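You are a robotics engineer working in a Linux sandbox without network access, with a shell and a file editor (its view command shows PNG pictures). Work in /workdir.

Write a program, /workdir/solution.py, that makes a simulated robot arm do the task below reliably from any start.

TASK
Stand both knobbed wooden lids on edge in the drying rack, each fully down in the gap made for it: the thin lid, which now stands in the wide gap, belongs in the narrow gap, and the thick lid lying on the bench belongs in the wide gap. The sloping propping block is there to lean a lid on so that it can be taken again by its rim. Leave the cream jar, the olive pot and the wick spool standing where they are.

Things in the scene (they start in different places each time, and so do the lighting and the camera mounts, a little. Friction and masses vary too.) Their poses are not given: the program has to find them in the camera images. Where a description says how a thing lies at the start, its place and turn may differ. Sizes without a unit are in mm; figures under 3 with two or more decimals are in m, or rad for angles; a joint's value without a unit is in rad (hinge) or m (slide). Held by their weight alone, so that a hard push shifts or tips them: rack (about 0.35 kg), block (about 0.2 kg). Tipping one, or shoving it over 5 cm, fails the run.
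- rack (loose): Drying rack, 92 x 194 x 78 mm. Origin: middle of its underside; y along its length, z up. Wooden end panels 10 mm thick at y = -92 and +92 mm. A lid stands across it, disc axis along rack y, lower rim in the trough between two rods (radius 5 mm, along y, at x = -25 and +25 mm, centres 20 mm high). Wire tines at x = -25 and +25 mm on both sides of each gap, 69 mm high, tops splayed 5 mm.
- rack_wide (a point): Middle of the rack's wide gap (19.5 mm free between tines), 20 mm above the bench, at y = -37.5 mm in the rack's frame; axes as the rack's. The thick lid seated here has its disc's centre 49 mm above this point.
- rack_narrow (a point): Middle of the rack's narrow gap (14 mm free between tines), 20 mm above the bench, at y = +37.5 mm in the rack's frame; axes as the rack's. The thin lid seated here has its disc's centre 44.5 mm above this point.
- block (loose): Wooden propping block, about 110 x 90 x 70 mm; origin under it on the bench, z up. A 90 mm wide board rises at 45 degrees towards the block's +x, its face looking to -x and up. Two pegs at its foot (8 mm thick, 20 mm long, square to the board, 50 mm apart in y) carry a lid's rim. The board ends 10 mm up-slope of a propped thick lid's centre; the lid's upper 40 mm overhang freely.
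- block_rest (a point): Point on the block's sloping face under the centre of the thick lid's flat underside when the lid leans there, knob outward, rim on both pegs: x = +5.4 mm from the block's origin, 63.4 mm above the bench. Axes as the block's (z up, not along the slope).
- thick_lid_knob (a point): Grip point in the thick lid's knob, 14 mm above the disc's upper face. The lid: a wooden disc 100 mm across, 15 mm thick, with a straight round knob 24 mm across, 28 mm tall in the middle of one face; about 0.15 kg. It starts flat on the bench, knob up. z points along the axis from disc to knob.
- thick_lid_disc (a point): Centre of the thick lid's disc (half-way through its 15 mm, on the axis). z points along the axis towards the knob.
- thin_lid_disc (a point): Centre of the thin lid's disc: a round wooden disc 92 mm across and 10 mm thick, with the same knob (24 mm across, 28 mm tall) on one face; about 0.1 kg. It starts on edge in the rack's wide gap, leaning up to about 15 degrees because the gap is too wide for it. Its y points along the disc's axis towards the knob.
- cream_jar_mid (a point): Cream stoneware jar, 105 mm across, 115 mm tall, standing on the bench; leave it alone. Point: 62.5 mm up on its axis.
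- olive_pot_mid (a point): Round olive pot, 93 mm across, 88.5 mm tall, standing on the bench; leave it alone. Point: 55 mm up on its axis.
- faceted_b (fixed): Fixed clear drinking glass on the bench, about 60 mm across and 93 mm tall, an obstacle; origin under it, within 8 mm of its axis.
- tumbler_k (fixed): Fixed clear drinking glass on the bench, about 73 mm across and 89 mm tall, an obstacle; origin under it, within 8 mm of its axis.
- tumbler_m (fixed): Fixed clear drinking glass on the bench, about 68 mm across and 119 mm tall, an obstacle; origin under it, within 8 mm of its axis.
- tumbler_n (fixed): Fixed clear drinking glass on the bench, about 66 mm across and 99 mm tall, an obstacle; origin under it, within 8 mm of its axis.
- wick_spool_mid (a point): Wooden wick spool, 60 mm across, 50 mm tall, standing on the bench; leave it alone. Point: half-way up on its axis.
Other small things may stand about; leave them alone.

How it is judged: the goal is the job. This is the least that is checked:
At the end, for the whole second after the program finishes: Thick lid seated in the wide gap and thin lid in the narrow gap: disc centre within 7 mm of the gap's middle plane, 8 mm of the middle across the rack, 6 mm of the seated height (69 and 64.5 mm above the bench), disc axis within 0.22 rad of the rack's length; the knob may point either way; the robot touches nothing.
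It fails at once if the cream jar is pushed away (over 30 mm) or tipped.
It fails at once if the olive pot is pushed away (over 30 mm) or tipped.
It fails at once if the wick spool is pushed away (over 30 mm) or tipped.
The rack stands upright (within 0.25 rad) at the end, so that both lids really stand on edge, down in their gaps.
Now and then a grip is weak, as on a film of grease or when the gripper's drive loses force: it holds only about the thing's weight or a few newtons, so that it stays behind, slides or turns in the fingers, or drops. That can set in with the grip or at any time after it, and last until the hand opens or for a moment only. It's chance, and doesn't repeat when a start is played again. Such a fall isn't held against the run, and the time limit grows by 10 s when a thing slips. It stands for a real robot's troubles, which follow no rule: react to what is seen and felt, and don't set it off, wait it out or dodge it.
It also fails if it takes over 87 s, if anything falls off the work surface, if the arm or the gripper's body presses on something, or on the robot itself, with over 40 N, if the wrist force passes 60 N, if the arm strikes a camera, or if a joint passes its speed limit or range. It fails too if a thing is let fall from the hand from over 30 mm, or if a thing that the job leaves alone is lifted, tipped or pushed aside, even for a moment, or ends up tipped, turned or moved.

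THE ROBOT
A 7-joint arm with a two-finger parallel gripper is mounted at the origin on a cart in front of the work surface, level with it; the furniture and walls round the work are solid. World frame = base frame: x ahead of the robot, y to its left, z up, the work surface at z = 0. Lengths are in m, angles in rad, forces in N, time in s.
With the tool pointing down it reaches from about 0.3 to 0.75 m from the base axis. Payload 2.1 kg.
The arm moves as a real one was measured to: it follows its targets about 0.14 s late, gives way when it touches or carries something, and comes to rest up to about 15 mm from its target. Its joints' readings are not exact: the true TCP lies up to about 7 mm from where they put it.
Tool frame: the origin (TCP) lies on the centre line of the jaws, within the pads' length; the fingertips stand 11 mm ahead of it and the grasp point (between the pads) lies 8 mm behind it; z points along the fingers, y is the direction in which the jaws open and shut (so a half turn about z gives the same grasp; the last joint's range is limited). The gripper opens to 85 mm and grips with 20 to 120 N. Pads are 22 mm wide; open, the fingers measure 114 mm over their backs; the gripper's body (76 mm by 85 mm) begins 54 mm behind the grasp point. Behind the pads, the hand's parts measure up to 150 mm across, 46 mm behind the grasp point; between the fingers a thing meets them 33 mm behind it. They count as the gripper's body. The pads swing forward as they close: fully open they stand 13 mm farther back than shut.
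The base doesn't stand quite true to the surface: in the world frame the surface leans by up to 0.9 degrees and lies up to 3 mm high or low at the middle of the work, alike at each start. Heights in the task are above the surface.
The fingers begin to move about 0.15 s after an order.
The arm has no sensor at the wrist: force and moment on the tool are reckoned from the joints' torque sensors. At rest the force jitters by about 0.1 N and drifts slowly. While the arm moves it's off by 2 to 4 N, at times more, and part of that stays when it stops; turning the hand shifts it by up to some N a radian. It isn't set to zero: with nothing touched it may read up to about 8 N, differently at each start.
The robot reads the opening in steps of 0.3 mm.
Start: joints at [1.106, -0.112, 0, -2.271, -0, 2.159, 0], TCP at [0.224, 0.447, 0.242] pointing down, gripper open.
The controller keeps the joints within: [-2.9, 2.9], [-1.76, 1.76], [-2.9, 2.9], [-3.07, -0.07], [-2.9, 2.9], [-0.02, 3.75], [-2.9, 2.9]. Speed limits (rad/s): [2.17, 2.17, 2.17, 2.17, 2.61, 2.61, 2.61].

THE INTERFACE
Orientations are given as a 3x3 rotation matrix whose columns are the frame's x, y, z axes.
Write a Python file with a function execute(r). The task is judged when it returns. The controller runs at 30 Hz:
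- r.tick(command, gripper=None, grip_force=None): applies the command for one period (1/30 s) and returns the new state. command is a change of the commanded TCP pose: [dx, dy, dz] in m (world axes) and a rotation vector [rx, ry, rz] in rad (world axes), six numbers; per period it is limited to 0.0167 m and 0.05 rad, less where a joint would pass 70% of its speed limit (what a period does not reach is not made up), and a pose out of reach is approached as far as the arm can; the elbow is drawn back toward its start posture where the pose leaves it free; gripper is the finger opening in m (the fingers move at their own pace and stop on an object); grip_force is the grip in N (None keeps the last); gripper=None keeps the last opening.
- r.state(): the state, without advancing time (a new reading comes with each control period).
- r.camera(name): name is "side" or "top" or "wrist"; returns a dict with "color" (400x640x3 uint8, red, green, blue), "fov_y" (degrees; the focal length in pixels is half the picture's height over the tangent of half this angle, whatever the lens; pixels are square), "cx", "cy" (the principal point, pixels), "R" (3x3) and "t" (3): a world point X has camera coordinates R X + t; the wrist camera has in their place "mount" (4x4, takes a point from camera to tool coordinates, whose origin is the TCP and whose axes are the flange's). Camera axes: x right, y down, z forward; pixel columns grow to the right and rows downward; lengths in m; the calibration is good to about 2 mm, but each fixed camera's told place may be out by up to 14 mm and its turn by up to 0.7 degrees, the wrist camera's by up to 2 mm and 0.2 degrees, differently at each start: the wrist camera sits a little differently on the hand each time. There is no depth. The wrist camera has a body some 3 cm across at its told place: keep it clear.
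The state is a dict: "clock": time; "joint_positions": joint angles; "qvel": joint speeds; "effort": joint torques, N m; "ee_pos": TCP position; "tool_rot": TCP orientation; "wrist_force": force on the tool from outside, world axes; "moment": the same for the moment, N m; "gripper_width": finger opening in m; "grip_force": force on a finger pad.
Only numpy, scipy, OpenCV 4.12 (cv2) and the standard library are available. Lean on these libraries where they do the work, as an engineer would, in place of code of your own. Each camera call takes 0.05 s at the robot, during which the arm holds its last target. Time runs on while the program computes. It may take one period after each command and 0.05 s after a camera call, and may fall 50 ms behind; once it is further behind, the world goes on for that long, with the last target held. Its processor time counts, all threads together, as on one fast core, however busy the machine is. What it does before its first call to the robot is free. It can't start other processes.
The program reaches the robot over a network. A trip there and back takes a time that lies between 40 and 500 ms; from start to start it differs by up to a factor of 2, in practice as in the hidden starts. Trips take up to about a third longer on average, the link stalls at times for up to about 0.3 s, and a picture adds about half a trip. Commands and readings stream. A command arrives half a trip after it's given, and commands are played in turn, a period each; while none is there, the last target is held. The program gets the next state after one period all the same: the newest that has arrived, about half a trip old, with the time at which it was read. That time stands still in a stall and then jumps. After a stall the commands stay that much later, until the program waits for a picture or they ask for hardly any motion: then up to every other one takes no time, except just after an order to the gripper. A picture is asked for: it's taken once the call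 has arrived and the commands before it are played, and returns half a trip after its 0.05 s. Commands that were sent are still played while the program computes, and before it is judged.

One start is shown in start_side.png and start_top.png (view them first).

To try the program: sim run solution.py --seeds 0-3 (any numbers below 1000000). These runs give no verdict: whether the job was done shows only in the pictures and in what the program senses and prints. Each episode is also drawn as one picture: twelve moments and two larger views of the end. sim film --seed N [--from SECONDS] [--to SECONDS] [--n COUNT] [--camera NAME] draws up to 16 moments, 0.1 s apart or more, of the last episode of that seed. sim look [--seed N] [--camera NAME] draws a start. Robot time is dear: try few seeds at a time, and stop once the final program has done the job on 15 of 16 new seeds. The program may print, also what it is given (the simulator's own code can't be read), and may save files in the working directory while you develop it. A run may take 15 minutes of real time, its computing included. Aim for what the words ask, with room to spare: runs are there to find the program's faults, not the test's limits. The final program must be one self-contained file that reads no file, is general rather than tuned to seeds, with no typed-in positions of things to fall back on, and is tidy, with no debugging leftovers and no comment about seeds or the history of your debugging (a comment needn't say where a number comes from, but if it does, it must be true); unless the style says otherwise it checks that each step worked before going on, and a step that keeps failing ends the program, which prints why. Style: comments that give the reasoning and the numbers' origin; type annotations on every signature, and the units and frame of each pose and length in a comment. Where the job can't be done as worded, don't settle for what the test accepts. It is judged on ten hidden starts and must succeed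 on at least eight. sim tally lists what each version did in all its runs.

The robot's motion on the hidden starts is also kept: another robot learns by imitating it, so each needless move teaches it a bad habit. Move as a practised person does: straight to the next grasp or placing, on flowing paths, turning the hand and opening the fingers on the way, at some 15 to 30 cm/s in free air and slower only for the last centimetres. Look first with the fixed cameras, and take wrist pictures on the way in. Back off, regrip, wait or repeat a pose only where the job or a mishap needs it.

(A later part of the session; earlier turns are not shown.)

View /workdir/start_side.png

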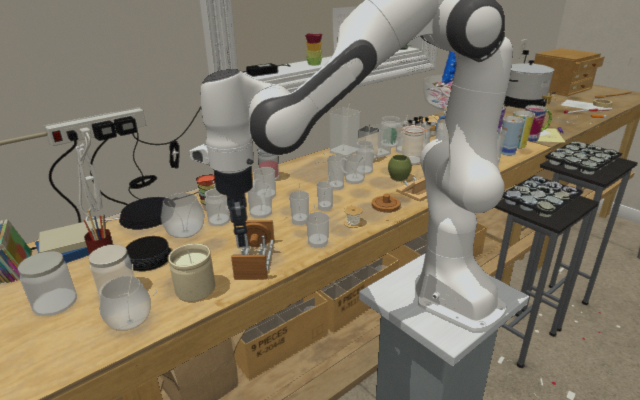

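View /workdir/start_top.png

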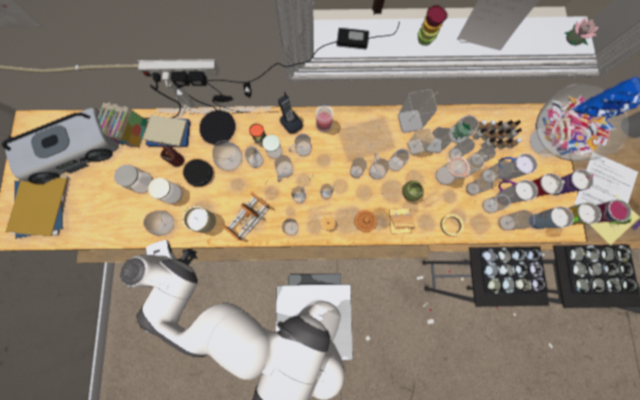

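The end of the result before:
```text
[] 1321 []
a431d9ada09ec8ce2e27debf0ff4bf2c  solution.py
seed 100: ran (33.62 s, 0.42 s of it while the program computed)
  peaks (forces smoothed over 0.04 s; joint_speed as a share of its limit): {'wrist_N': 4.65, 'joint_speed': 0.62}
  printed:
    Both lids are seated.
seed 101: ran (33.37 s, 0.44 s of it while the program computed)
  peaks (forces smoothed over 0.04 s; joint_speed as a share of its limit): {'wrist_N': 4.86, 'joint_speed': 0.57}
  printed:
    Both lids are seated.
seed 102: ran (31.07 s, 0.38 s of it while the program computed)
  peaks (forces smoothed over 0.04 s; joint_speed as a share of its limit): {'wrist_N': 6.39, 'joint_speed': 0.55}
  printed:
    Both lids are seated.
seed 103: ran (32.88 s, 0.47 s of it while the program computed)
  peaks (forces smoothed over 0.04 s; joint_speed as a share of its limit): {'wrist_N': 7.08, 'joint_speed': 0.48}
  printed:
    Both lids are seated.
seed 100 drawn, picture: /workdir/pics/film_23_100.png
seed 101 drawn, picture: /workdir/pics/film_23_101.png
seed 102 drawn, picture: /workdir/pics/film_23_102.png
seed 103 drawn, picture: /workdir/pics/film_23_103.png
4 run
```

```bash
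cd /workdir && cat > dev/ends.py <<'E'
import sys,glob,os,subprocess,cv2,numpy as np
rows=[]
for s in sys.argv[1:]:
    f=max(glob.glob(f'pics/film_*_{s}.png'),key=os.path.getmtime);im=cv2.imread(f);w,t=im[675:,:600],im[675:,600:]
    p=subprocess.run(f'sim film --seed {s} --from 0 --to 1 --n 2 --camera top',shell=True,capture_output=True,text=True).stdout.split()[-1]
    t0=cv2.imread(p)[:450,:600];d=np.clip(cv2.absdiff(t0,t).astype(int)*5,0,255).astype('u1')
    c=lambda i:cv2.resize(i[170:290,100:500],(1000,300))
    top=np.vstack([cv2.resize(c(t0),(600,180)),cv2.resize(c(d),(600,180))])
    r=np.hstack([w[40:400].copy(),top]);cv2.putText(r,s,(5,25),0,.9,(255,255,255),2);rows.append(r)
cv2.imwrite('dev/a.png',np.vstack(rows))
E
python3 dev/ends.py 100 101 102 103; sim tally | tail -2
```

View /workdir/dev/a.png

```text
version 10, dev/drop_3_100.py: 1 runs, on seeds 26; peak wrist force 7 N, highest fall 68 mm, largest shift of a thing to be left alone 0 mm
version 11, solution.py as it stands: 4 runs, on seeds 100-103; peak wrist force 7 N, highest fall 0 mm, largest shift of a thing to be left alone 4 mm
```

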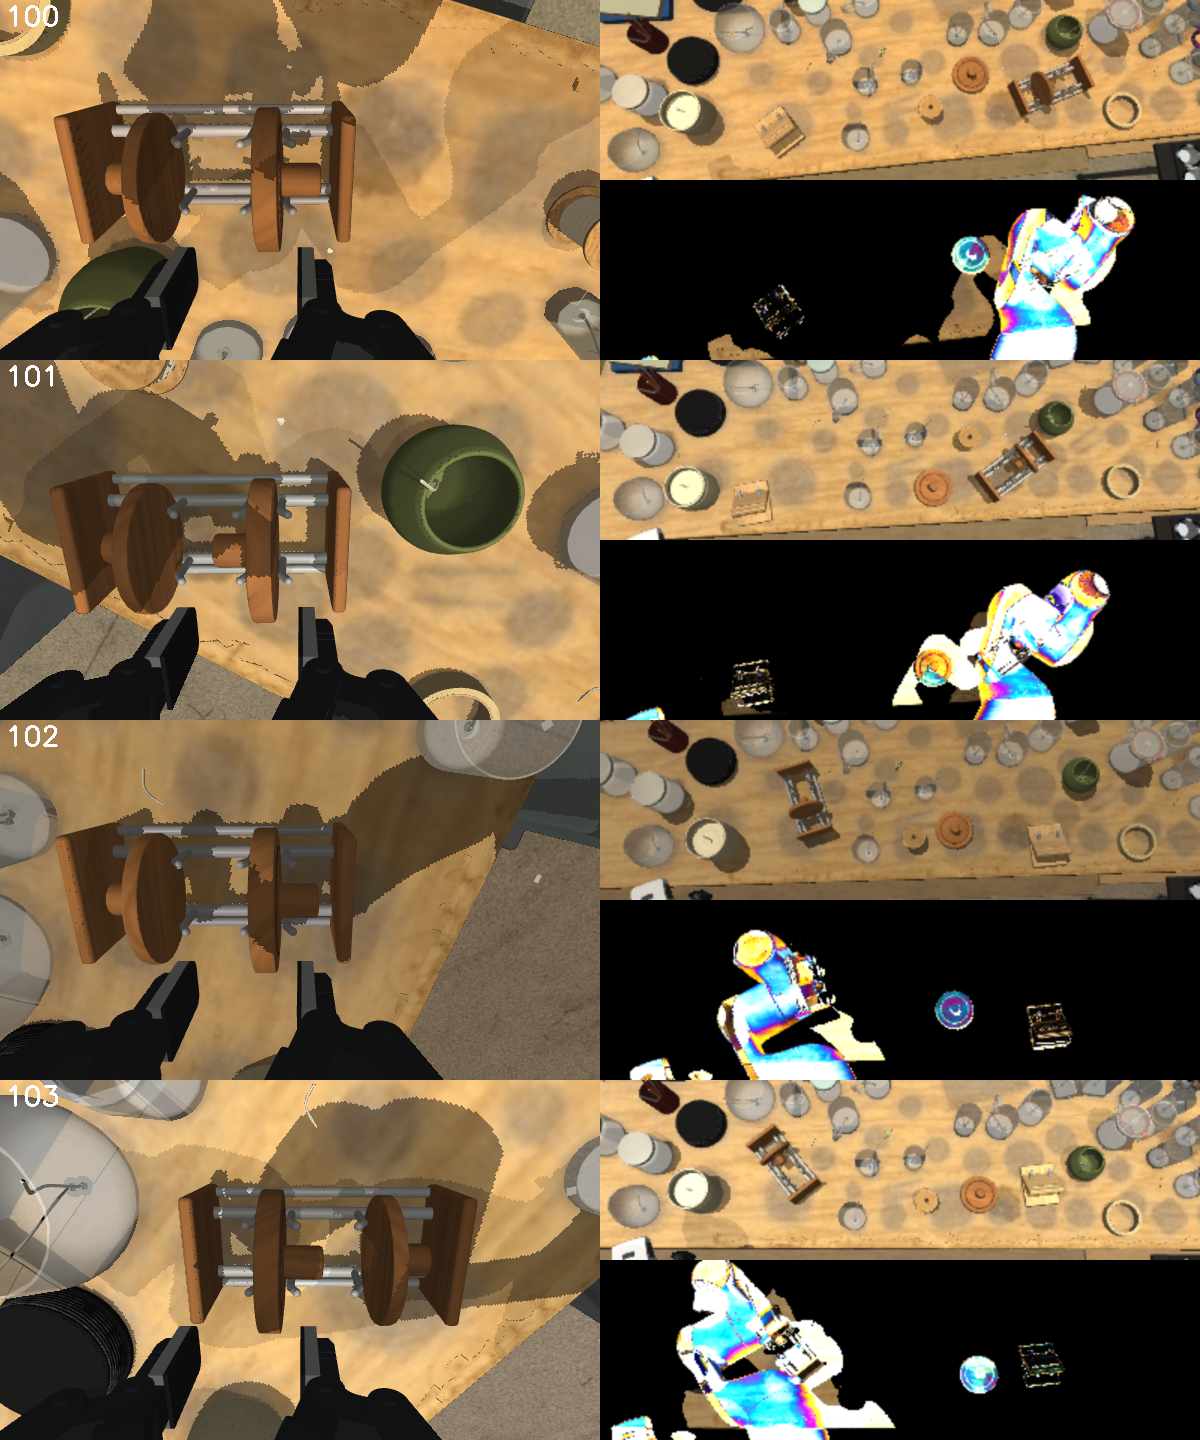

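```bash
cd /workdir && sim run solution.py --seeds 104-107 | grep -v drawn; python3 dev/ends.py 104 105 106 107; sim tally | tail -1
```

View /workdir/dev/a.png

```text
seed 104: ran (32.81 s, 0.32 s of it while the program computed)
  peaks (forces smoothed over 0.04 s; joint_speed as a share of its limit): {'wrist_N': 5.68, 'joint_speed': 0.51}
  printed:
    Both lids are seated.
seed 105: ran (31.57 s, 0.35 s of it while the program computed)
  peaks (forces smoothed over 0.04 s; joint_speed as a share of its limit): {'wrist_N': 5.8, 'joint_speed': 0.61}
  printed:
    Both lids are seated.
seed 106: ran (34.53 s, 0.42 s of it while the program computed)
  peaks (forces smoothed over 0.04 s; joint_speed as a share of its limit): {'wrist_N': 5.71, 'joint_speed': 0.6}
  printed:
    Both lids are seated.
seed 107: ran (31.72 s, 0.44 s of it while the program computed)
  peaks (forces smoothed over 0.04 s; joint_speed as a share of its limit): {'wrist_N': 6.17, 'joint_speed': 0.62}
  printed:
    Both lids are seated.
4 run
version 11, solution.py as it stands: 8 runs, on seeds 100-107; peak wrist force 7 N, highest fall 0 mm, largest shift of a thing to be left alone 4 mm
```

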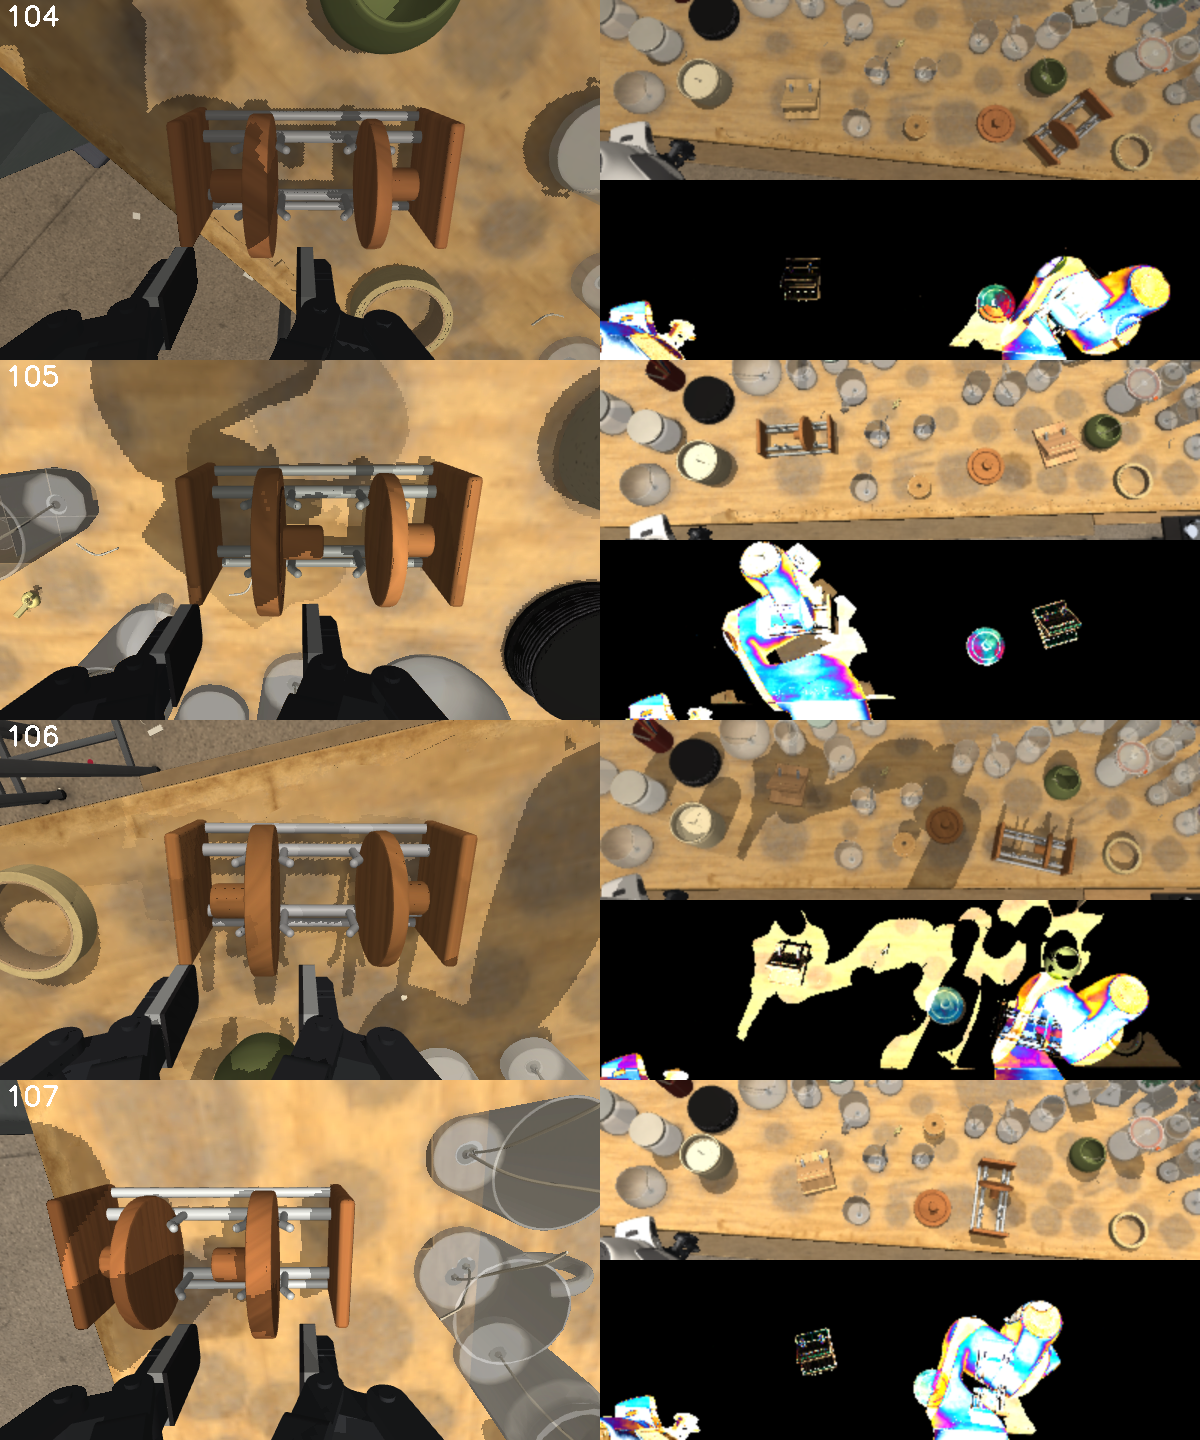

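```bash
cd /workdir && sim run solution.py --seeds 108-111 | grep -v drawn; python3 dev/ends.py 108 109 110 111; sim tally | tail -1
```

View /workdir/dev/a.png

```text
seed 108: ran (39.83 s, 0.95 s of it while the program computed)
  peaks (forces smoothed over 0.04 s; joint_speed as a share of its limit): {'wrist_N': 6.42, 'joint_speed': 0.61}
  printed:
    Mishap at 14.2 s: the lid slipped out of the fingers.
    Both lids are seated.
seed 109: ran (34.12 s, 0.52 s of it while the program computed)
  peaks (forces smoothed over 0.04 s; joint_speed as a share of its limit): {'wrist_N': 3.78, 'joint_speed': 0.63}
  printed:
    Both lids are seated.
seed 110: ran (34.58 s, 0.38 s of it while the program computed)
  peaks (forces smoothed over 0.04 s; joint_speed as a share of its limit): {'wrist_N': 4.08, 'joint_speed': 0.59}
  printed:
    Both lids are seated.
seed 111: ran (32.29 s, 0.42 s of it while the program computed)
  peaks (forces smoothed over 0.04 s; joint_speed as a share of its limit): {'wrist_N': 4.42, 'joint_speed': 0.62}
  printed:
    Both lids are seated.
4 run
version 11, solution.py as it stands: 12 runs, on seeds 100-111; peak wrist force 7 N, highest fall 0 mm, largest shift of a thing to be left alone 6 mm
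```

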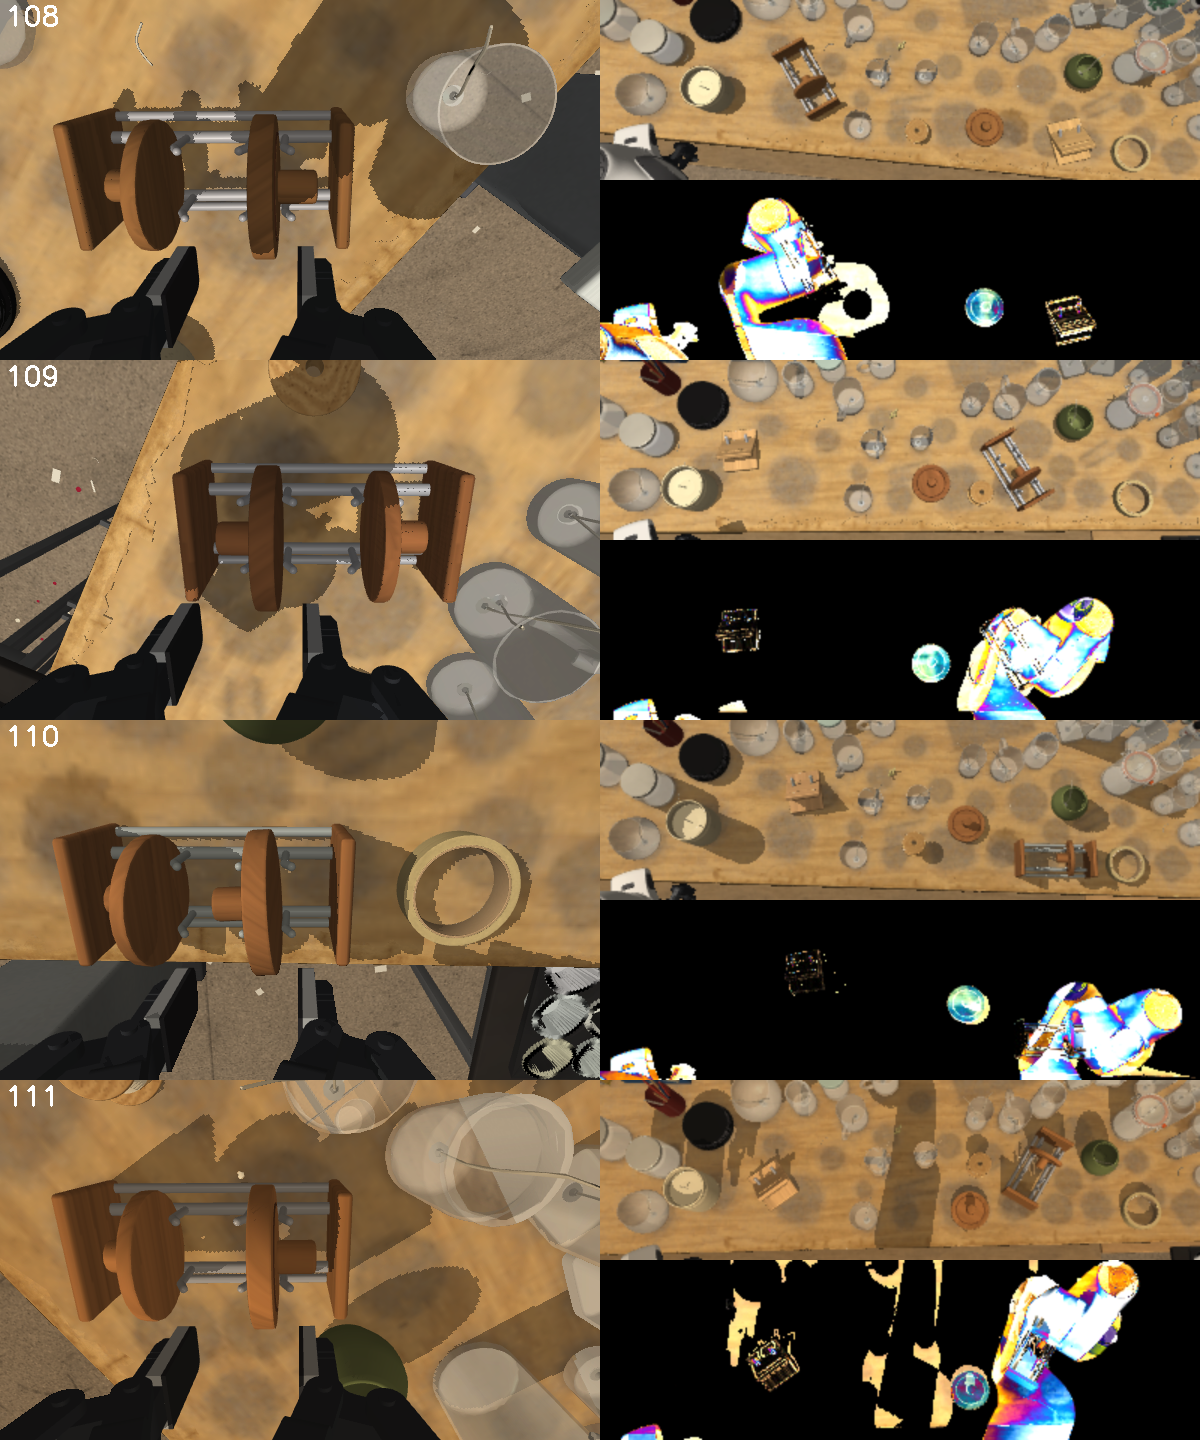

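```bash
cd /workdir && sim run solution.py --seeds 112-115 | grep -v drawn; python3 dev/ends.py 112 113 114 115; sim tally; md5sum solution.py
```

View /workdir/dev/a.png

```text
seed 112: ran (31.45 s, 0.53 s of it while the program computed)
  peaks (forces smoothed over 0.04 s; joint_speed as a share of its limit): {'wrist_N': 5.6, 'joint_speed': 0.58}
  printed:
    Both lids are seated.
seed 113: ran (30.11 s, 0.46 s of it while the program computed)
  peaks (forces smoothed over 0.04 s; joint_speed as a share of its limit): {'wrist_N': 8.01, 'joint_speed': 0.61}
  printed:
    Both lids are seated.
seed 114: ran (32.98 s, 0.49 s of it while the program computed)
  peaks (forces smoothed over 0.04 s; joint_speed as a share of its limit): {'wrist_N': 7.34, 'joint_speed': 0.52}
  printed:
    The thick lid caught on the tines.
    Both lids are seated.
seed 115: ran (33.0 s, 0.53 s of it while the program computed)
  peaks (forces smoothed over 0.04 s; joint_speed as a share of its limit): {'wrist_N': 5.17, 'joint_speed': 0.62}
  printed:
    Both lids are seated.
4 run
version 1, dev/survey.py: 2 runs, on seeds 0-1; peak wrist force 1 N, highest fall 0 mm, largest shift of a thing to be left alone 0 mm
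version 2, dev/logged.py: 2 runs, on seeds 0-1; peak wrist force 34 N, highest fall 4 mm, largest shift of a thing to be left alone 69 mm
version 3, dev/logged.py: 4 runs, on seeds 2-5; peak wrist force 11 N, highest fall 0 mm, largest shift of a thing to be left alone 4 mm
version 4, dev/logged.py: 4 runs, on seeds 6-8,49; peak wrist force 8 N, highest fall 0 mm, largest shift of a thing to be left alone 2 mm
version 5, dev/logged.py: 2 runs, on seeds 49,54; peak wrist force 6 N, highest fall 0 mm, largest shift of a thing to be left alone 7 mm
version 6, dev/drop_2_32.py: 1 runs, on seeds 20; peak wrist force 5 N, highest fall 116 mm, largest shift of a thing to be left alone 1 mm
version 7, dev/drop_3_50.py: 1 runs, on seeds 21; peak wrist force 18 N, highest fall 110 mm, largest shift of a thing to be left alone 2 mm
version 8, dev/drop_1_26.py: 1 runs, on seeds 22; peak wrist force 8 N, highest fall 47 mm, largest shift of a thing to be left alone 3 mm
version 9, dev/drop_2_78.py: 1 runs, on seeds 23; peak wrist force 7 N, highest fall 14 mm, largest shift of a thing to be left alone 3 mm
version 10, dev/drop_3_100.py: 1 runs, on seeds 26; peak wrist force 7 N, highest fall 68 mm, largest shift of a thing to be left alone 0 mm
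version 11, solution.py as it stands: 16 runs, on seeds 100-115; peak wrist force 8 N, highest fall 0 mm, largest shift of a thing to be left alone 6 mm
a431d9ada09ec8ce2e27debf0ff4bf2c  solution.py
```

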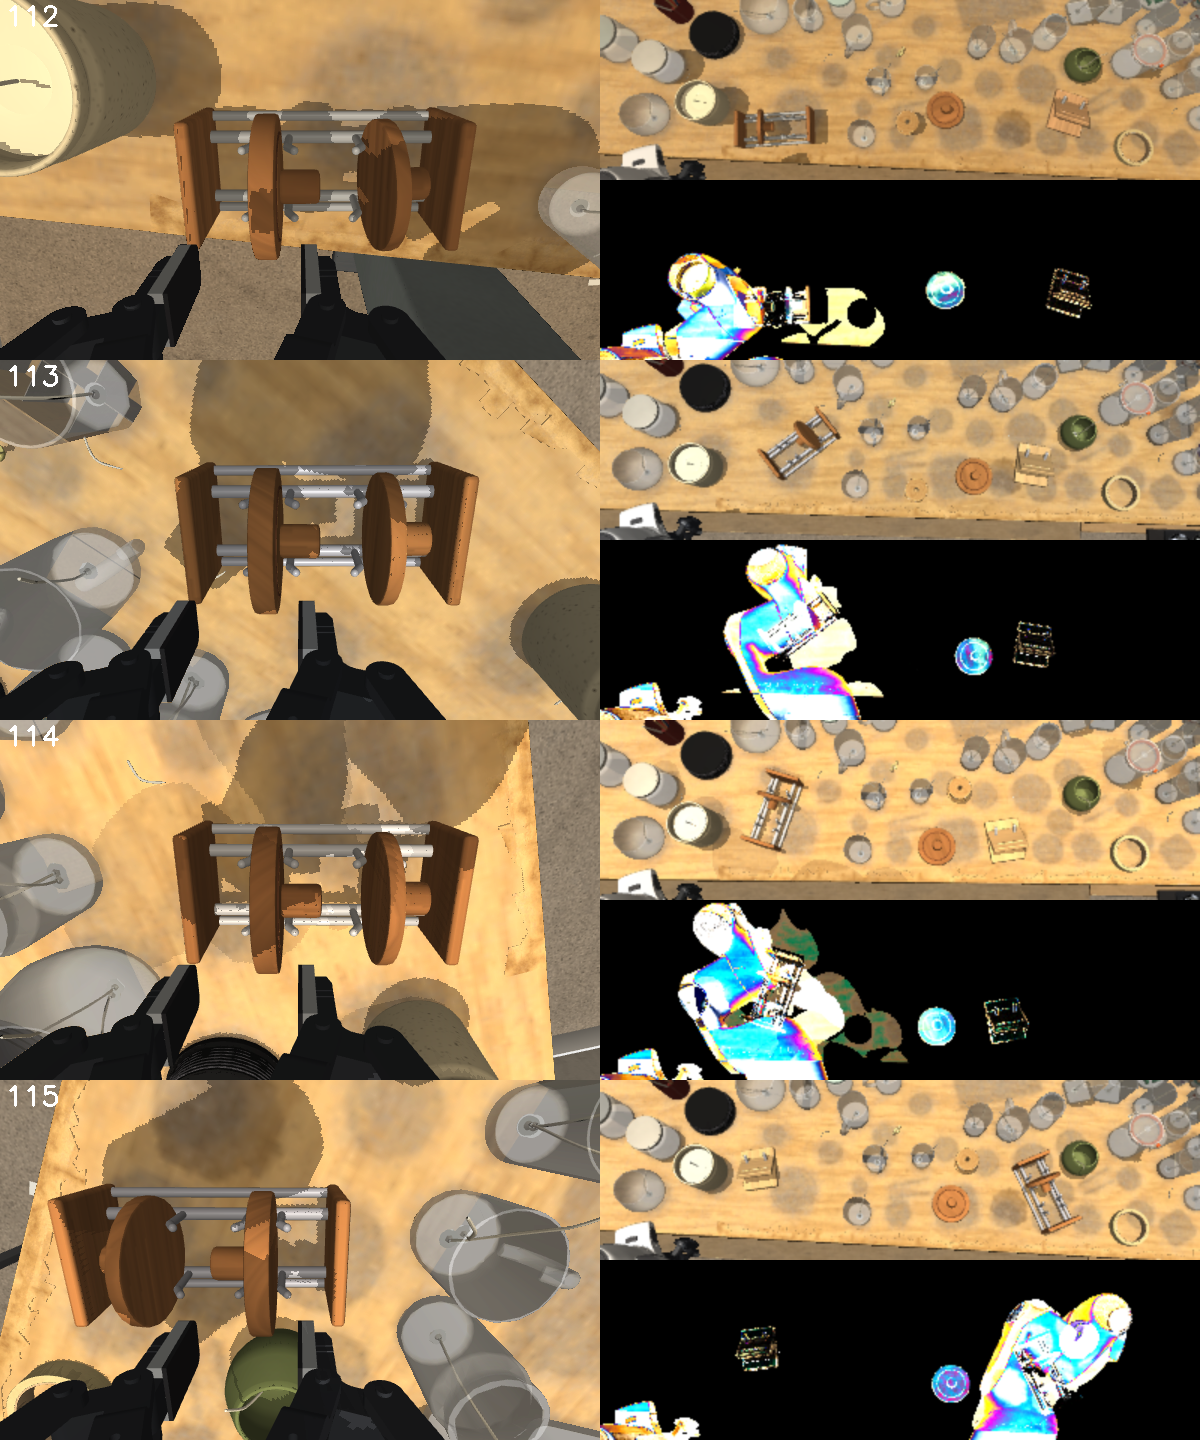

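```bash
cd /workdir && sim film --seed 114 --from 26 --to 31.5 --n 12 --camera wrist; cp $(ls -t pics/part_* | head -1) dev/a.png; sim film --seed 108 --from 12.5 --to 20 --n 8 --camera wrist; cp $(ls -t pics/part_* | head -1) dev/b.png
```

View /workdir/dev/a.png

View /workdir/dev/b.png

```text
picture: /workdir/pics/part_27_114.png
picture: /workdir/pics/part_28_108.png
```

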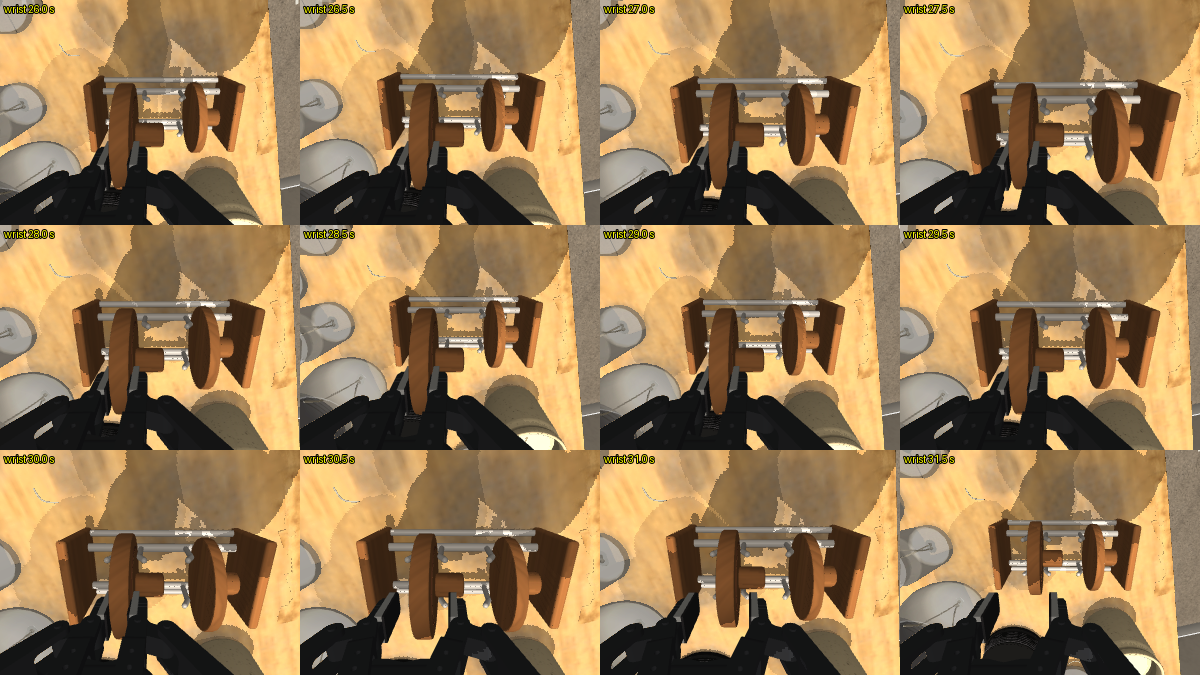

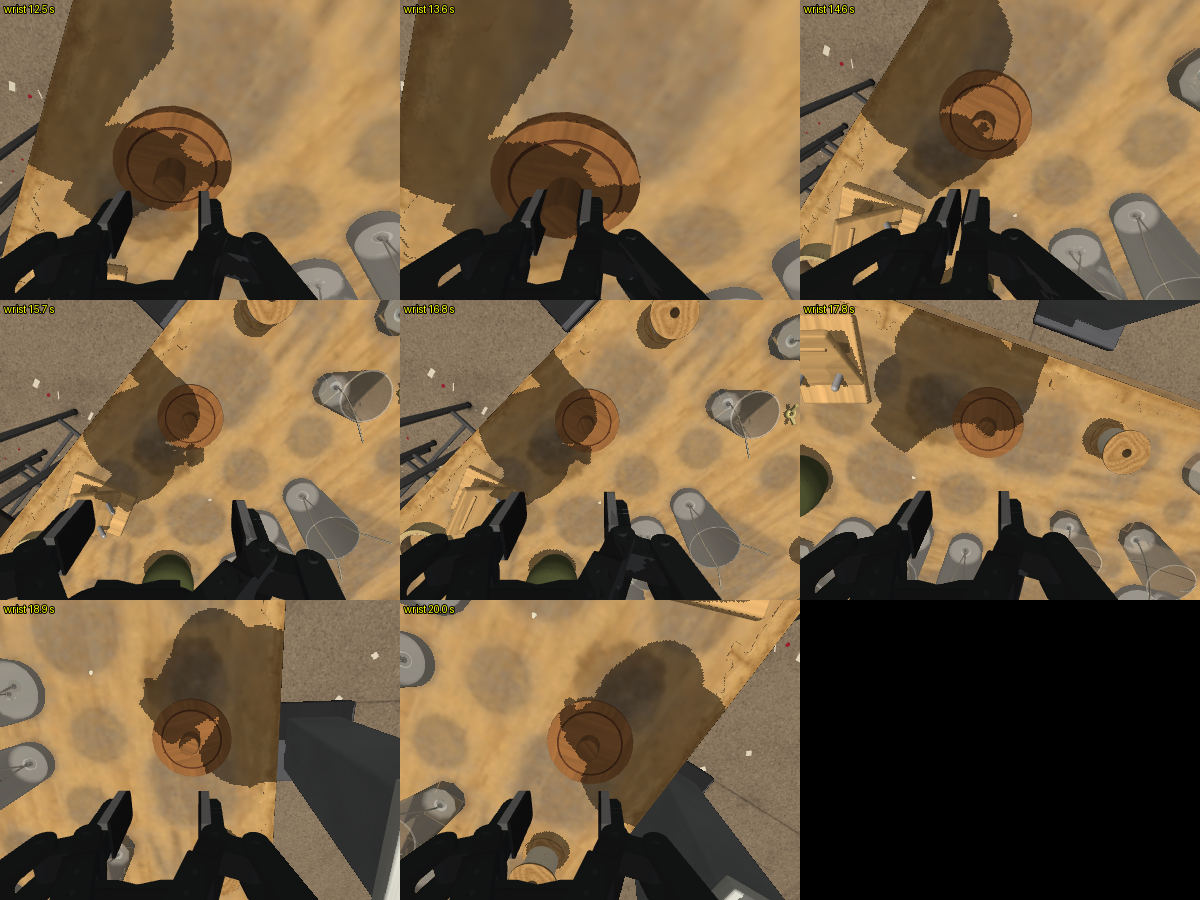

